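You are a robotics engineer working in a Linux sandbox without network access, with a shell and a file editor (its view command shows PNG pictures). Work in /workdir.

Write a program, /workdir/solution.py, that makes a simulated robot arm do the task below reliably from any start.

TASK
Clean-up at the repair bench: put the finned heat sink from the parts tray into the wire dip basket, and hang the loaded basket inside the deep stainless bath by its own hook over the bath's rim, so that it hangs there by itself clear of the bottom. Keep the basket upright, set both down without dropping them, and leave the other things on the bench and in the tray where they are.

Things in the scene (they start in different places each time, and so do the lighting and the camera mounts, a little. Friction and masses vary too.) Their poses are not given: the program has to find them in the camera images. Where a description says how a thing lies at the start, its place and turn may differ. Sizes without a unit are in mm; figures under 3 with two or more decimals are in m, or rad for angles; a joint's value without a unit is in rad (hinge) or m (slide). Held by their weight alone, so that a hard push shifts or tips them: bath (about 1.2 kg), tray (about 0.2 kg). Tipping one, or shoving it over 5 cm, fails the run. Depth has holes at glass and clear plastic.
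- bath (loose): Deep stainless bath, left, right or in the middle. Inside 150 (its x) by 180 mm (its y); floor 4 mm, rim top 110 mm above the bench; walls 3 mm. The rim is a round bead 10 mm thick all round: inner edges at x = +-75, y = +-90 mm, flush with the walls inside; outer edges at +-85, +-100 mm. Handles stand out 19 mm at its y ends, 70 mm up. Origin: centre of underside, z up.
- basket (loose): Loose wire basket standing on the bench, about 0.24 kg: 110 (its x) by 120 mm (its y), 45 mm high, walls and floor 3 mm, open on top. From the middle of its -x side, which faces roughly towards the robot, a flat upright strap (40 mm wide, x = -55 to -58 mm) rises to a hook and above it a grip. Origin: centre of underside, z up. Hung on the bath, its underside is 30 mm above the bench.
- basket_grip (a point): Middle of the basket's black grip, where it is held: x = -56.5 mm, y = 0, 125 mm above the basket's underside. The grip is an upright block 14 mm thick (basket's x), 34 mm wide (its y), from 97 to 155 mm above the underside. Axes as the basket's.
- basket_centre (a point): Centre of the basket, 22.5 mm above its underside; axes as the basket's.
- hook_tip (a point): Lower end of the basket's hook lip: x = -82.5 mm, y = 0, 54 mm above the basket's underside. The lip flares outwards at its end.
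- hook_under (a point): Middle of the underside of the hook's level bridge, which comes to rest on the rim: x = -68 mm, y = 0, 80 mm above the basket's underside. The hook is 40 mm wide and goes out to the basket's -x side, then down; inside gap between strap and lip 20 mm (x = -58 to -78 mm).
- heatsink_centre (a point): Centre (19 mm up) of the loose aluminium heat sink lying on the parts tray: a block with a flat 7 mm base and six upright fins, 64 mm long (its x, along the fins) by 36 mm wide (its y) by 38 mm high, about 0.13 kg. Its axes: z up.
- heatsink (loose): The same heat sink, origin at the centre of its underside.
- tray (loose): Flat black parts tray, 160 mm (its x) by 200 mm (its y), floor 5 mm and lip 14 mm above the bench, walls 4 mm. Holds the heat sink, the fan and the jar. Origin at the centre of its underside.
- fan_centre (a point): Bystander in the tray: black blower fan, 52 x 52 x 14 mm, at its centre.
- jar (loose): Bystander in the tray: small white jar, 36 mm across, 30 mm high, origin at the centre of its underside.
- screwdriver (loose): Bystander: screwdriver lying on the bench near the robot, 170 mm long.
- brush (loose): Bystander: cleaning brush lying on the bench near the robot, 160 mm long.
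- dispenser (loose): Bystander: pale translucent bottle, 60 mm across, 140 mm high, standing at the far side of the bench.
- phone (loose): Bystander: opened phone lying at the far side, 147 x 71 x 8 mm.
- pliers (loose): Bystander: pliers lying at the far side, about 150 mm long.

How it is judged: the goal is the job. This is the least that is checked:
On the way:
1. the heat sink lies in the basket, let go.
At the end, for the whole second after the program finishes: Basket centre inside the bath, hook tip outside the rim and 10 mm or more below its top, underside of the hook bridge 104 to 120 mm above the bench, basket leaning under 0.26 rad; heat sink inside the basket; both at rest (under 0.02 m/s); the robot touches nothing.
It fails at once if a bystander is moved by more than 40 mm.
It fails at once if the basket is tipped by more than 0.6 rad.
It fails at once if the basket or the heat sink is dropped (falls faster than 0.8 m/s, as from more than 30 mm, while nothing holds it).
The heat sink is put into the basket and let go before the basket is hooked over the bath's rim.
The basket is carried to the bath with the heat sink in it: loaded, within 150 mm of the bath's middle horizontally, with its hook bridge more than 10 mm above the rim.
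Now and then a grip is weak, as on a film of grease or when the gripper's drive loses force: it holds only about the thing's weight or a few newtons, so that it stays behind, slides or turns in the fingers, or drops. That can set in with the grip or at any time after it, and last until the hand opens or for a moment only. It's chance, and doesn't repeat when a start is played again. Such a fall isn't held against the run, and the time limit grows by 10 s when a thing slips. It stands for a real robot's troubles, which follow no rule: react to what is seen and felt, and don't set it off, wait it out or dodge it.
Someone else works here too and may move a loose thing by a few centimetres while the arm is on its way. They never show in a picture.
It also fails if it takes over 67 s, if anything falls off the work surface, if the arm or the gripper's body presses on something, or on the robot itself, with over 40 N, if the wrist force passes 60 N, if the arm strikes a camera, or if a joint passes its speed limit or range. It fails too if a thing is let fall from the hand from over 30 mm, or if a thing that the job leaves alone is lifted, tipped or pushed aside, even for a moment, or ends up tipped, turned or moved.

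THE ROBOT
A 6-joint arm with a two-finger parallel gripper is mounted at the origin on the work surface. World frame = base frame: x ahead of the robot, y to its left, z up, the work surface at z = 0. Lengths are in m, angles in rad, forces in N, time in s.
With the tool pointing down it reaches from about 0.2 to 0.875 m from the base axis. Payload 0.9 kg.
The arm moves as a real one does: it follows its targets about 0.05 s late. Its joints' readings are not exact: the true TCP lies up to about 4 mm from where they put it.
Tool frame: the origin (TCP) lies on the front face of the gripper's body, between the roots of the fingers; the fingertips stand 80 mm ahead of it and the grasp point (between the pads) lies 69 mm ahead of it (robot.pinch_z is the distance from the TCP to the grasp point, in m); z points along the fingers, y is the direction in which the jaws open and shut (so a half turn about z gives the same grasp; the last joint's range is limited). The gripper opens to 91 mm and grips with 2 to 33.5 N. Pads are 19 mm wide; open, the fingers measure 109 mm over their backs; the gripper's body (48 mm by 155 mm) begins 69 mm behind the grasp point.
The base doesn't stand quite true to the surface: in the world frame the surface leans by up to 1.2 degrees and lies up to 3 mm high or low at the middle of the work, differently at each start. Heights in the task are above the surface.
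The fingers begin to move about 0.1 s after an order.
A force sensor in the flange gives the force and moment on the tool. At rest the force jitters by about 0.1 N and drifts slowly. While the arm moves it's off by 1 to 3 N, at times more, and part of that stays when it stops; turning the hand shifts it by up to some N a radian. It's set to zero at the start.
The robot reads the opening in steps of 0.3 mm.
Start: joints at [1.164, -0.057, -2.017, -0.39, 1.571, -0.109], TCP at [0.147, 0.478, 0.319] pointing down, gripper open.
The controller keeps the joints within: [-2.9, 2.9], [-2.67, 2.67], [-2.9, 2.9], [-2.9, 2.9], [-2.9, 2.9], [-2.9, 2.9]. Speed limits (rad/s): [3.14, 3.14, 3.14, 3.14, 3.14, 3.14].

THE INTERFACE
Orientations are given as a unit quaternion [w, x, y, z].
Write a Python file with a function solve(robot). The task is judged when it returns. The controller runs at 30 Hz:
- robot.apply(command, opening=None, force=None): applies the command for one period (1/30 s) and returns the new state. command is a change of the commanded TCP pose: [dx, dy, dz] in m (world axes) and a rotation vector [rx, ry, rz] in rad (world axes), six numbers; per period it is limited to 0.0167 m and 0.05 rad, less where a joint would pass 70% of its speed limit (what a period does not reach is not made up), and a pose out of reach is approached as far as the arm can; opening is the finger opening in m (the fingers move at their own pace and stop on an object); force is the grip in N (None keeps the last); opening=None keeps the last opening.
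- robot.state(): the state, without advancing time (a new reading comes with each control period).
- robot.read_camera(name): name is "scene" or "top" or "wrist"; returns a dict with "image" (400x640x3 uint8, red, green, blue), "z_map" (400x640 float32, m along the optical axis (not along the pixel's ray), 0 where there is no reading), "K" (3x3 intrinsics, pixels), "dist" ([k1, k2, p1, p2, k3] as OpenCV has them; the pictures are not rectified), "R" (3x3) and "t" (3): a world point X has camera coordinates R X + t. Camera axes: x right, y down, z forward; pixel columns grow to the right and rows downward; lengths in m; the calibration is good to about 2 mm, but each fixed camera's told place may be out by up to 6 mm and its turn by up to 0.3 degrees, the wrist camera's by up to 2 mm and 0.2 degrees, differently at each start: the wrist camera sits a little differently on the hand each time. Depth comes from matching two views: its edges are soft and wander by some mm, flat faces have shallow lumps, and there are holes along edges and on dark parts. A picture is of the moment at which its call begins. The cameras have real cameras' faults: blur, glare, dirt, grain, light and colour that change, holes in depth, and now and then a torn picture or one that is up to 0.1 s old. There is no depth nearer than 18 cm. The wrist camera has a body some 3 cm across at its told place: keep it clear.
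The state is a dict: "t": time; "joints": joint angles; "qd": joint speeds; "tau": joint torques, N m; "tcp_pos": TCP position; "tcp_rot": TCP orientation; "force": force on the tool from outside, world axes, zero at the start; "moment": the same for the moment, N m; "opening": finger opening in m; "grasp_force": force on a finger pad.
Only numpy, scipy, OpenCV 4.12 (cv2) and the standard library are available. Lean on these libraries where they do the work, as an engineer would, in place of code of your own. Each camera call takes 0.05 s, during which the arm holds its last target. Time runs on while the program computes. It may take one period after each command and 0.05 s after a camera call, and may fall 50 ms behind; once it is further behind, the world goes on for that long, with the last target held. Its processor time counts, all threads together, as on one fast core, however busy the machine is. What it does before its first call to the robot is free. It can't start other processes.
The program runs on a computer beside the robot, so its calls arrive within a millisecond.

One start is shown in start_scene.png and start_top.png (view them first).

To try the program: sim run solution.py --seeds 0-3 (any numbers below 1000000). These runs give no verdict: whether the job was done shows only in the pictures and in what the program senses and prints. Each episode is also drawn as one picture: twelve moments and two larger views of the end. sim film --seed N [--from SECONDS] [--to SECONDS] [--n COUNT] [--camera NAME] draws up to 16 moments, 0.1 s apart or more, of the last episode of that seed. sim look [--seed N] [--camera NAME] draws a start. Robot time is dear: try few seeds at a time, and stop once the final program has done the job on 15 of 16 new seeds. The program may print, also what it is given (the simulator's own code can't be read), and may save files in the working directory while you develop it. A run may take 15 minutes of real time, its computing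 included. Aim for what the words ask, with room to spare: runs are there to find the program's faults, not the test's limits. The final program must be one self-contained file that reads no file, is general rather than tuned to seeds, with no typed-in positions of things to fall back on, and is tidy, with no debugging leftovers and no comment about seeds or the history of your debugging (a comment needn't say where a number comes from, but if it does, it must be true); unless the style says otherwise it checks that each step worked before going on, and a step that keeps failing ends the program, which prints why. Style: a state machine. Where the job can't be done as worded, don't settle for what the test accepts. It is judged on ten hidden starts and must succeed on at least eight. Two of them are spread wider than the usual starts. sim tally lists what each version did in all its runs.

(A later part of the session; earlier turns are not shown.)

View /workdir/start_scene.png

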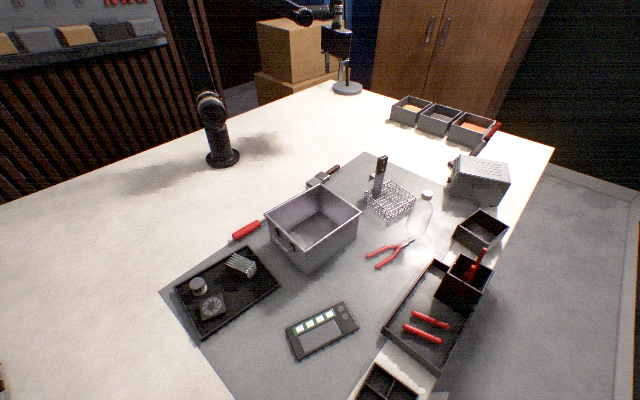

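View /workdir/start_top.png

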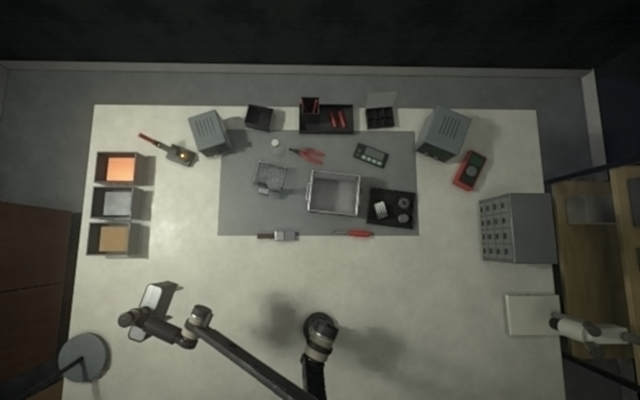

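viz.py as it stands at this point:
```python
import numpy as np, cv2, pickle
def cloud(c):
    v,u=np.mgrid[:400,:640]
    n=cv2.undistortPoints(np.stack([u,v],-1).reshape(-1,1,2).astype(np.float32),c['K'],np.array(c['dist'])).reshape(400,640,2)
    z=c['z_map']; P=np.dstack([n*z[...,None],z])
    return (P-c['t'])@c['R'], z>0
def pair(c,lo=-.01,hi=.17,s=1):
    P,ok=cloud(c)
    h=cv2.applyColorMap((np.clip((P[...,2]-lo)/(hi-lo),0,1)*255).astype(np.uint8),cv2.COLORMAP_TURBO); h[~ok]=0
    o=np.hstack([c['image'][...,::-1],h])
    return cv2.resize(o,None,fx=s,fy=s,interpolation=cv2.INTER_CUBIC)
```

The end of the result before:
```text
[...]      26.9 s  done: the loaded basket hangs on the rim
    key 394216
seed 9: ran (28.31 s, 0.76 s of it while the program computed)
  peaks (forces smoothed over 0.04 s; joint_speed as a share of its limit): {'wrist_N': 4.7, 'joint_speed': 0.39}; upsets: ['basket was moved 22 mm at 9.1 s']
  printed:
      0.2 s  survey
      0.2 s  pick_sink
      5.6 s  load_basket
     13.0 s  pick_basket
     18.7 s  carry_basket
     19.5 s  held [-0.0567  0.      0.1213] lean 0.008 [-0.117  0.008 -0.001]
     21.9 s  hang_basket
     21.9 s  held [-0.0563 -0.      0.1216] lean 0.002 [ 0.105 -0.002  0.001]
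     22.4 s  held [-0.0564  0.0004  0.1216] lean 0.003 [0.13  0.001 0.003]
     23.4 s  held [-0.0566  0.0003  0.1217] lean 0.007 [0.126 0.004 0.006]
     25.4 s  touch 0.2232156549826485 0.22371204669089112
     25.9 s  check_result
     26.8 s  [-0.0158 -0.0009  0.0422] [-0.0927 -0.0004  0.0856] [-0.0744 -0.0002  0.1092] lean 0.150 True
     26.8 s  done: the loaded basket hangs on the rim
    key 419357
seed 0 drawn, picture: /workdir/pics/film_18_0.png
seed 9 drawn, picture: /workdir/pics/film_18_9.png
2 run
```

View /workdir/pics/film_18_0.png

```bash
cd /workdir; cat > lg.py <<'E'
import sys
from viz import *
np.set_printoptions(suppress=True,linewidth=200)
l,p=pickle.load(open(f'data/r{sys.argv[1]}.pkl','rb'));a,b=float(sys.argv[2]),float(sys.argv[3]);k=int(sys.argv[4])
for s in [s for s in l if a<=s['t']<=b][::k]: print('%.2f'%s['t'],(s['tcp_pos']*1e3).round(1),s['force'].round(1),s['moment'].round(3),'%.1f %.1f'%(s['opening']*1e3,s['grasp_force']))
I=[]
for n,s,c in p:
    if a<=s['t']<=b and n=='wrist':
        i=pair(c,hi=.25,s=.65);cv2.putText(i,'%.1f'%s['t'],(5,20),0,.7,(0,255,255),2);I.append(i)
if I:
    I=I[:14];I+=[I[0]*0]*(len(I)%2);cv2.imwrite('a.png',np.vstack([np.hstack(I[k:k+2]) for k in range(0,len(I),2)]))
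E
python3 lg.py 394216 17.5 26.5 3; python3 lg.py 394216 10.8 12.6 2;  python3 lg.py 394216 2 30 1000
```

View /workdir/a.png

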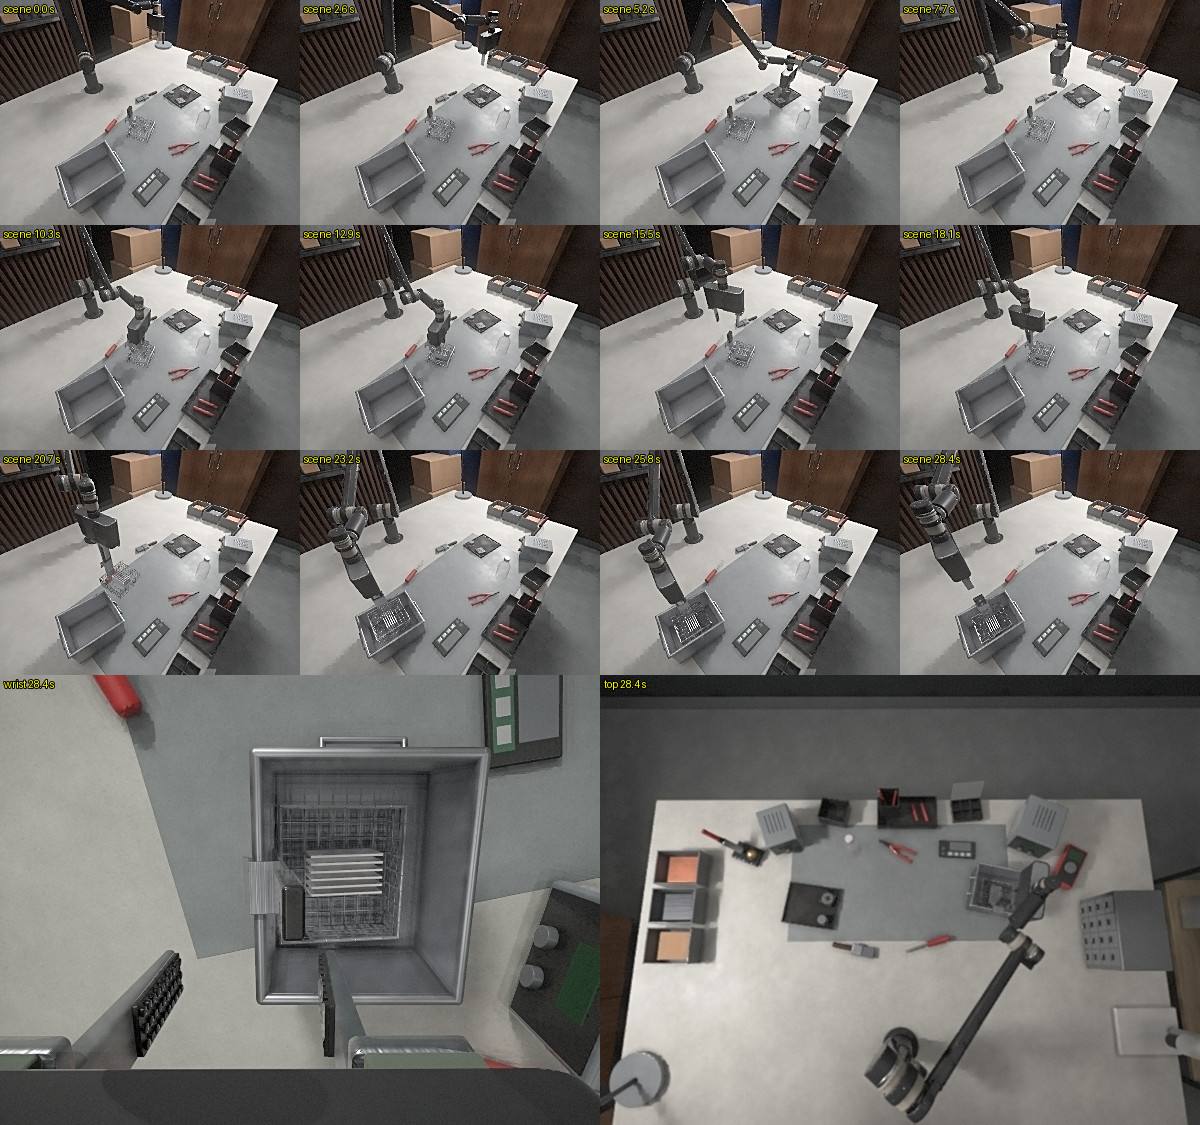

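```text
17.50 [465.7 -80.4 193.6] [-6.2 -1.4 -0. ] [-0.059  0.203  0.013] 91.1 0.0
17.60 [465.7 -80.5 193.7] [-6.1 -1.4 -0.6] [-0.052  0.204  0.012] 85.9 0.0
17.70 [465.6 -80.6 193.8] [-6.2 -1.  -0.3] [-0.053  0.211  0.005] 72.6 0.0
17.80 [465.6 -80.7 193.9] [-6.2 -0.5 -0.1] [-0.039  0.215  0.008] 57.6 0.0
17.90 [465.6 -80.8 193.9] [-6.2 -0.5 -0.2] [-0.033  0.204  0.012] 42.9 0.0
18.00 [465.5 -80.9 193.9] [-5.9 -0.5  0.1] [-0.038  0.204  0.004] 28.0 0.0
18.10 [465.6 -80.9 194. ] [-6.9 -0.   1.3] [-0.022  0.312  0.007] 13.9 33.1
18.20 [465.5 -80.8 193.9] [-5.6 -0.6 -0.4] [-0.053  0.115  0.007] 13.9 33.0
18.30 [465.5 -80.8 193.9] [-4.8 -0.9 -0.7] [-0.078  0.054  0.004] 13.9 33.0
18.40 [464.8 -80.7 194.2] [-4.7 -0.5 -2.3] [-0.1    0.025  0.002] 13.9 33.0
18.50 [462.9 -80.3 196.5] [-6.6 -0.7 -4.8] [-0.079  0.439  0.012] 13.9 33.0
18.60 [463.4 -80.5 204.1] [-6.8 -0.1 -4.1] [-0.112  0.347  0.005] 13.9 33.0
18.70 [464.7 -81.  211.3] [-5.3 -1.  -3.7] [-0.106  0.31   0.01 ] 13.9 33.0
18.80 [465.1 -81.1 213.5] [-5.7 -0.3 -4.2] [-0.093  0.322  0.003] 13.9 33.0
18.90 [465.  -81.1 213.4] [-5.4 -0.7 -4.3] [-0.105  0.316  0.003] 13.9 33.0
19.05 [465.1 -81.1 213.5] [-5.2 -0.9 -4.1] [-0.109  0.333  0.01 ] 13.9 33.0
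19.15 [465.2 -81.1 214. ] [-5.3 -0.9 -4.5] [-0.112  0.33   0.004] 13.9 33.0
19.25 [464.9 -81.1 218.5] [-6.5 -0.5 -4.9] [-0.103  0.351  0.009] 13.9 33.0
19.35 [464.9 -81.3 231. ] [-5.9 -1.2 -6.5] [-0.11   0.369  0.007] 13.9 33.0
19.45 [465.1 -81.6 251.3] [-6.6  0.5 -4.2] [-0.092  0.361  0.001] 13.9 33.0
19.55 [465.4 -82.  276.2] [-6.  -0.8 -4.8] [-0.087  0.359  0.001] 13.9 33.0
19.65 [465.7 -82.4 300.9] [-5.8  0.3 -3. ] [-0.089  0.357  0.008] 13.9 33.0
19.75 [465.9 -82.7 320.7] [-6.6 -0.9 -2.9] [-0.091  0.34   0.004] 13.9 33.0
19.85 [465.9 -82.9 332.3] [-6.2 -1.1 -3.6] [-0.095  0.336  0.008] 13.9 33.0
19.95 [465.6 -82.9 335.6] [-5.9 -0.9 -3.3] [-0.101  0.344  0.001] 13.9 33.0
20.05 [465.4 -82.8 335.4] [-5.7 -0.3 -4.1] [-0.082  0.332  0.008] 13.9 33.0
20.15 [465.3 -83.9 335.4] [-5.6 -0.3 -3.5] [0.001 0.385 0.027] 13.9 33.0
20.25 [466.  -89.5 335.5] [-5.9  0.7 -3.9] [0.024 0.366 0.015] 13.9 33.0
20.35 [ 468.  -102.2  335.2] [-6.1  1.2 -3.9] [0.104 0.362 0.035] 13.9 33.0
20.45 [ 470.7 -123.9  335.2] [-6.1  2.1 -3. ] [0.038 0.342 0.003] 13.9 28.3
20.55 [ 473.8 -152.3  334.3] [-4.8  0.3 -4.3] [0.04  0.313 0.031] 13.9 33.0
20.65 [ 477.5 -184.2  334.1] [-3.5 -0.3 -4. ] [-0.044  0.275  0.001] 13.9 33.0
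20.75 [ 481.2 -216.2  333.7] [-5.1  0.4 -5.2] [-0.022  0.288  0.003] 13.9 33.0
20.85 [ 485.1 -248.1  333.2] [-2.6  0.2 -2.5] [-0.     0.264  0.01 ] 13.9 33.0
20.95 [ 489.  -279.8  333. ] [-3.2 -0.5 -3.1] [-0.027  0.215 -0.002] 13.9 33.0
21.05 [ 491.8 -309.8  332.5] [-2.4  0.3 -3.7] [-0.035  0.186 -0.004] 13.9 33.0
21.15 [ 493.9 -333.8  332.1] [-0.4  0.2 -3.2] [-0.086  0.169 -0.002] 13.9 33.0
21.25 [ 495.6 -348.9  331.8] [ 0.  -0.4 -3.4] [-0.118  0.196 -0.021] 13.9 33.0
21.35 [ 496.8 -355.5  331.6] [-0.8 -0.4 -3.2] [-0.067  0.193 -0.013] 13.9 33.0
21.45 [ 497.6 -356.5  331.5] [-0.7  0.8 -3.8] [ 0.033  0.181 -0.005] 13.9 33.0
21.55 [ 498.2 -355.8  331.5] [-1.5  1.  -3.9] [ 0.019  0.198 -0.001] 13.9 33.0
21.65 [ 499.  -354.7  331.5] [-0.8  1.2 -3.9] [ 0.074  0.134 -0.   ] 13.9 33.0
21.75 [ 499.  -354.6  331.6] [-1.1  1.  -4.1] [0.016 0.202 0.003] 13.9 33.0
21.95 [ 499.1 -354.7  331.4] [-1.4  0.9 -3.6] [0.059 0.227 0.006] 13.9 33.0
22.05 [ 499.4 -356.8  328.4] [-0.8  0.3 -2.4] [ 0.004  0.098 -0.   ] 13.9 33.0
22.15 [ 497.7 -358.8  322.9] [-1.1  0.7 -4.7] [0.057 0.244 0.008] 13.9 33.0
22.25 [ 496.8 -360.1  322.6] [-1.5 -0.  -3.3] [-0.039  0.19  -0.007] 13.9 33.0
22.35 [ 497.  -359.9  322.6] [-1.   1.  -3.5] [ 0.023  0.194 -0.001] 13.9 33.0
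22.45 [ 497.7 -358.8  322.5] [-0.9  0.6 -3.4] [ 0.013  0.194 -0.003] 13.9 33.0
22.55 [ 497.7 -358.7  322.3] [-1.1 -0.  -4.2] [-0.002  0.205  0.002] 13.9 33.0
22.75 [ 497.7 -358.6  322.1] [-0.4  0.4 -4. ] [0.032 0.155 0.004] 13.9 33.0
22.85 [ 497.7 -358.6  320.9] [-0.5  0.7 -2.7] [0.031 0.177 0.011] 13.9 33.0
22.95 [ 497.7 -358.6  312. ] [-1.6  0.8 -2.2] [0.01  0.166 0.002] 13.9 33.0
23.05 [ 497.1 -358.2  296.2] [-2.2  0.  -2.2] [ 0.024  0.218 -0.001] 13.9 33.0
23.15 [ 496.8 -357.9  280.8] [-1.2  1.  -3.7] [0.009 0.183 0.005] 13.9 33.0
23.25 [ 496.4 -357.5  268.3] [-1.   0.2 -4.2] [0.016 0.214 0.003] 13.9 33.0
23.35 [ 496.5 -357.5  263.9] [-0.7  0.6 -4.1] [0.034 0.214 0.002] 13.9 33.0
23.45 [ 496.7 -357.7  264.2] [-1.2  0.5 -3.4] [0.036 0.216 0.003] 13.9 33.0
23.55 [ 496.7 -357.7  264.1] [-0.8  0.6 -3.4] [ 0.031  0.212 -0.002] 13.9 33.0
23.75 [ 496.7 -357.7  264.1] [-1.4  0.3 -3.6] [0.015 0.225 0.018] 13.9 33.0
23.85 [ 494.1 -356.7  264.2] [ 0.2  0.6 -3.5] [0.006 0.109 0.004] 13.9 33.0
23.95 [ 488.3 -355.1  264.2] [-0.4  0.3 -4.1] [0.036 0.25  0.005] 13.9 33.0
24.05 [ 485.4 -354.7  264.3] [-0.6  0.5 -4.4] [0.019 0.209 0.002] 13.9 33.0
24.15 [ 485.3 -354.7  264.6] [-0.2  0.1 -3.6] [ 0.001  0.166 -0.005] 13.9 33.0
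24.25 [ 485.3 -354.7  264.7] [-0.   0.3 -3.6] [0.022 0.169 0.002] 13.9 33.0
24.35 [ 485.3 -354.7  264.1] [-0.2  0.1 -2.9] [0.023 0.176 0.   ] 13.9 33.0
24.45 [ 485.2 -354.6  260.6] [-1.6 -0.1 -3.5] [0.014 0.201 0.005] 13.9 33.0
24.55 [ 485.  -354.5  255.8] [-0.7  0.7 -3.3] [ 0.047  0.207 -0.004] 13.9 33.0
24.65 [ 485.  -354.5  251.3] [-1.7  0.5 -3. ] [0.017 0.216 0.008] 13.9 33.0
24.75 [ 485.  -354.5  247.1] [-1.8  0.3 -3.7] [0.022 0.211 0.002] 13.9 33.0
24.85 [ 485.  -354.5  242.9] [-0.8  0.1 -3.6] [0.009 0.201 0.004] 13.9 33.0
24.95 [ 485.  -354.5  238.9] [-0.8  0.3 -3.6] [0.017 0.202 0.004] 13.9 33.0
25.05 [ 485.  -354.5  234.8] [-0.8  0.3 -3.6] [0.019 0.197 0.005] 13.9 33.0
25.15 [ 484.9 -354.4  231.8] [-1.   0.2 -3.7] [0.024 0.197 0.006] 13.9 33.0
25.25 [ 485.  -354.4  230.1] [-0.7 -0.5 -3.2] [0.008 0.194 0.002] 13.9 33.0
25.35 [ 485.  -354.5  228.4] [-1.5  0.4 -3.4] [0.025 0.196 0.001] 13.9 33.0
25.45 [ 485.  -354.4  226.6] [-0.8  0.4 -3.4] [ 0.02   0.198 -0.001] 13.9 33.0
25.55 [ 485.3 -354.8  226. ] [-0.8 -0.5 -0.7] [-0.079  0.158 -0.024] 13.9 33.0
25.65 [ 485.2 -354.7  226. ] [-0.5 -0.  -0.4] [-0.072  0.143  0.01 ] 13.9 33.0
25.75 [ 486.  -353.9  226. ] [-0.2 -0.8  0.1] [-0.125 -0.104 -0.04 ] 23.0 0.6
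25.85 [ 485.9 -353.7  225.8] [-0.  -0.2 -0.6] [-0.048 -0.105 -0.001] 37.4 0.6
25.95 [ 485.7 -353.9  225.8] [-0.8  0.3  1. ] [-0.01   0.043  0.008] 51.0 0.0
26.05 [ 485.2 -354.4  225.7] [-0.8  0.3  0.7] [-0.001  0.029  0.002] 54.6 0.0
26.15 [ 484.6 -353.7  228.3] [-0.7 -0.4 -1.6] [-0.012  0.039  0.002] 54.8 0.0
26.25 [ 484.5 -353.7  244.6] [-1.1 -0.4 -0.9] [-0.015  0.033  0.006] 55.1 0.0
26.35 [ 485.1 -354.3  274.7] [-0.5 -1.  -0.5] [-0.011  0.027 -0.   ] 55.1 0.0
26.45 [ 485.8 -354.9  307.5] [-0.5 -0.4  0.4] [-0.005  0.026  0.008] 55.1 0.0
10.80 [519.9 -59.1 161.7] [ 5.5 -5.2 -0.7] [-0.157 -0.213 -0.061] 35.7 33.0
10.87 [519.9 -59.1 157.5] [ 5.4 -4.9 -0.8] [-0.163 -0.201 -0.052] 35.7 33.0
10.93 [519.9 -59.  153.3] [ 6.1 -5.  -1.5] [-0.169 -0.194 -0.056] 35.7 33.0
11.00 [519.9 -58.9 149.3] [ 6.3 -4.5 -1.4] [-0.159 -0.206 -0.055] 35.7 33.0
11.07 [519.9 -58.8 145.2] [ 6.2 -4.4 -1.2] [-0.168 -0.192 -0.054] 35.7 33.0
11.13 [519.9 -58.8 141.2] [ 5.7 -5.  -0.6] [-0.163 -0.193 -0.055] 35.7 33.0
11.20 [519.9 -58.7 137.2] [ 5.4 -3.8 -1.3] [-0.162 -0.202 -0.056] 35.7 33.0
11.27 [519.9 -58.7 133.1] [ 5.4 -4.4 -0.5] [-0.159 -0.188 -0.05 ] 35.7 33.0
11.33 [519.9 -58.6 129.1] [ 5.3 -4.6 -1. ] [-0.168 -0.198 -0.048] 35.7 33.0
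11.40 [519.9 -58.5 125.1] [ 6.1 -4.8 -0.9] [-0.166 -0.208 -0.06 ] 35.7 33.0
11.47 [519.9 -58.5 121.1] [ 5.7 -4.7 -1.7] [-0.167 -0.194 -0.057] 35.7 33.0
11.53 [519.9 -58.4 117.1] [ 5.9 -4.6 -0.4] [-0.148 -0.213 -0.06 ] 35.7 33.0
11.60 [519.9 -58.4 113.2] [ 5.5 -4.5 -0.5] [-0.159 -0.199 -0.052] 35.7 33.0
11.67 [519.8 -58.3 109.8] [ 5.9 -5.  -0.8] [-0.162 -0.205 -0.057] 35.7 33.0
11.73 [519.8 -58.3 107.6] [ 6.8 -4.9 -0.8] [-0.164 -0.215 -0.057] 35.7 33.0
11.80 [519.8 -58.3 106.2] [ 6.4 -4.3 -0.7] [-0.153 -0.216 -0.063] 35.7 33.0
11.87 [519.9 -58.3 105.1] [ 5.6 -4.6 -1. ] [-0.162 -0.201 -0.052] 35.7 33.0
11.93 [520.  -58.3 103.9] [ 6.9 -4.6 -0.7] [-0.158 -0.228 -0.065] 35.7 33.0
12.00 [520.  -58.2 102.8] [ 6.2 -4.8 -1.1] [-0.172 -0.21  -0.061] 35.7 33.0
12.07 [520.  -58.2 101.5] [ 6.4 -4.8 -1. ] [-0.168 -0.205 -0.06 ] 35.7 33.0
12.13 [519.9 -58.2 100.3] [ 6.  -4.5 -1. ] [-0.161 -0.209 -0.06 ] 35.7 33.0
12.20 [520.5 -58.3 100.2] [ 5.  -4.3  6. ] [-0.242  0.139 -0.076] 35.7 33.0
12.27 [520.7 -58.4 100.2] [ 5.2 -4.7  4.6] [-0.286 -0.006 -0.059] 35.7 33.0
12.33 [520.7 -58.4 100.2] [ 6.1 -4.   5.1] [-0.266 -0.123 -0.05 ] 35.7 33.0
12.40 [519.9 -58.   99.3] [ 5.2 -4.4 -0.2] [-0.156 -0.172 -0.046] 41.0 0.0
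12.47 [519.9 -58.1  99.3] [ 5.7 -4.3  0. ] [-0.172 -0.196 -0.051] 47.4 0.0
12.53 [519.9 -58.1  99.3] [ 6.2 -4.1  0.2] [-0.163 -0.206 -0.058] 49.3 0.0
12.60 [519.7 -58.1  99.2] [ 6.9 -4.2  0.1] [-0.159 -0.233 -0.059] 49.9 0.0
2.00 [470.1 361.4 305.5] [ 7.2 -7.3  0. ] [-0.247 -0.255 -0.085] 62.0 0.0
```

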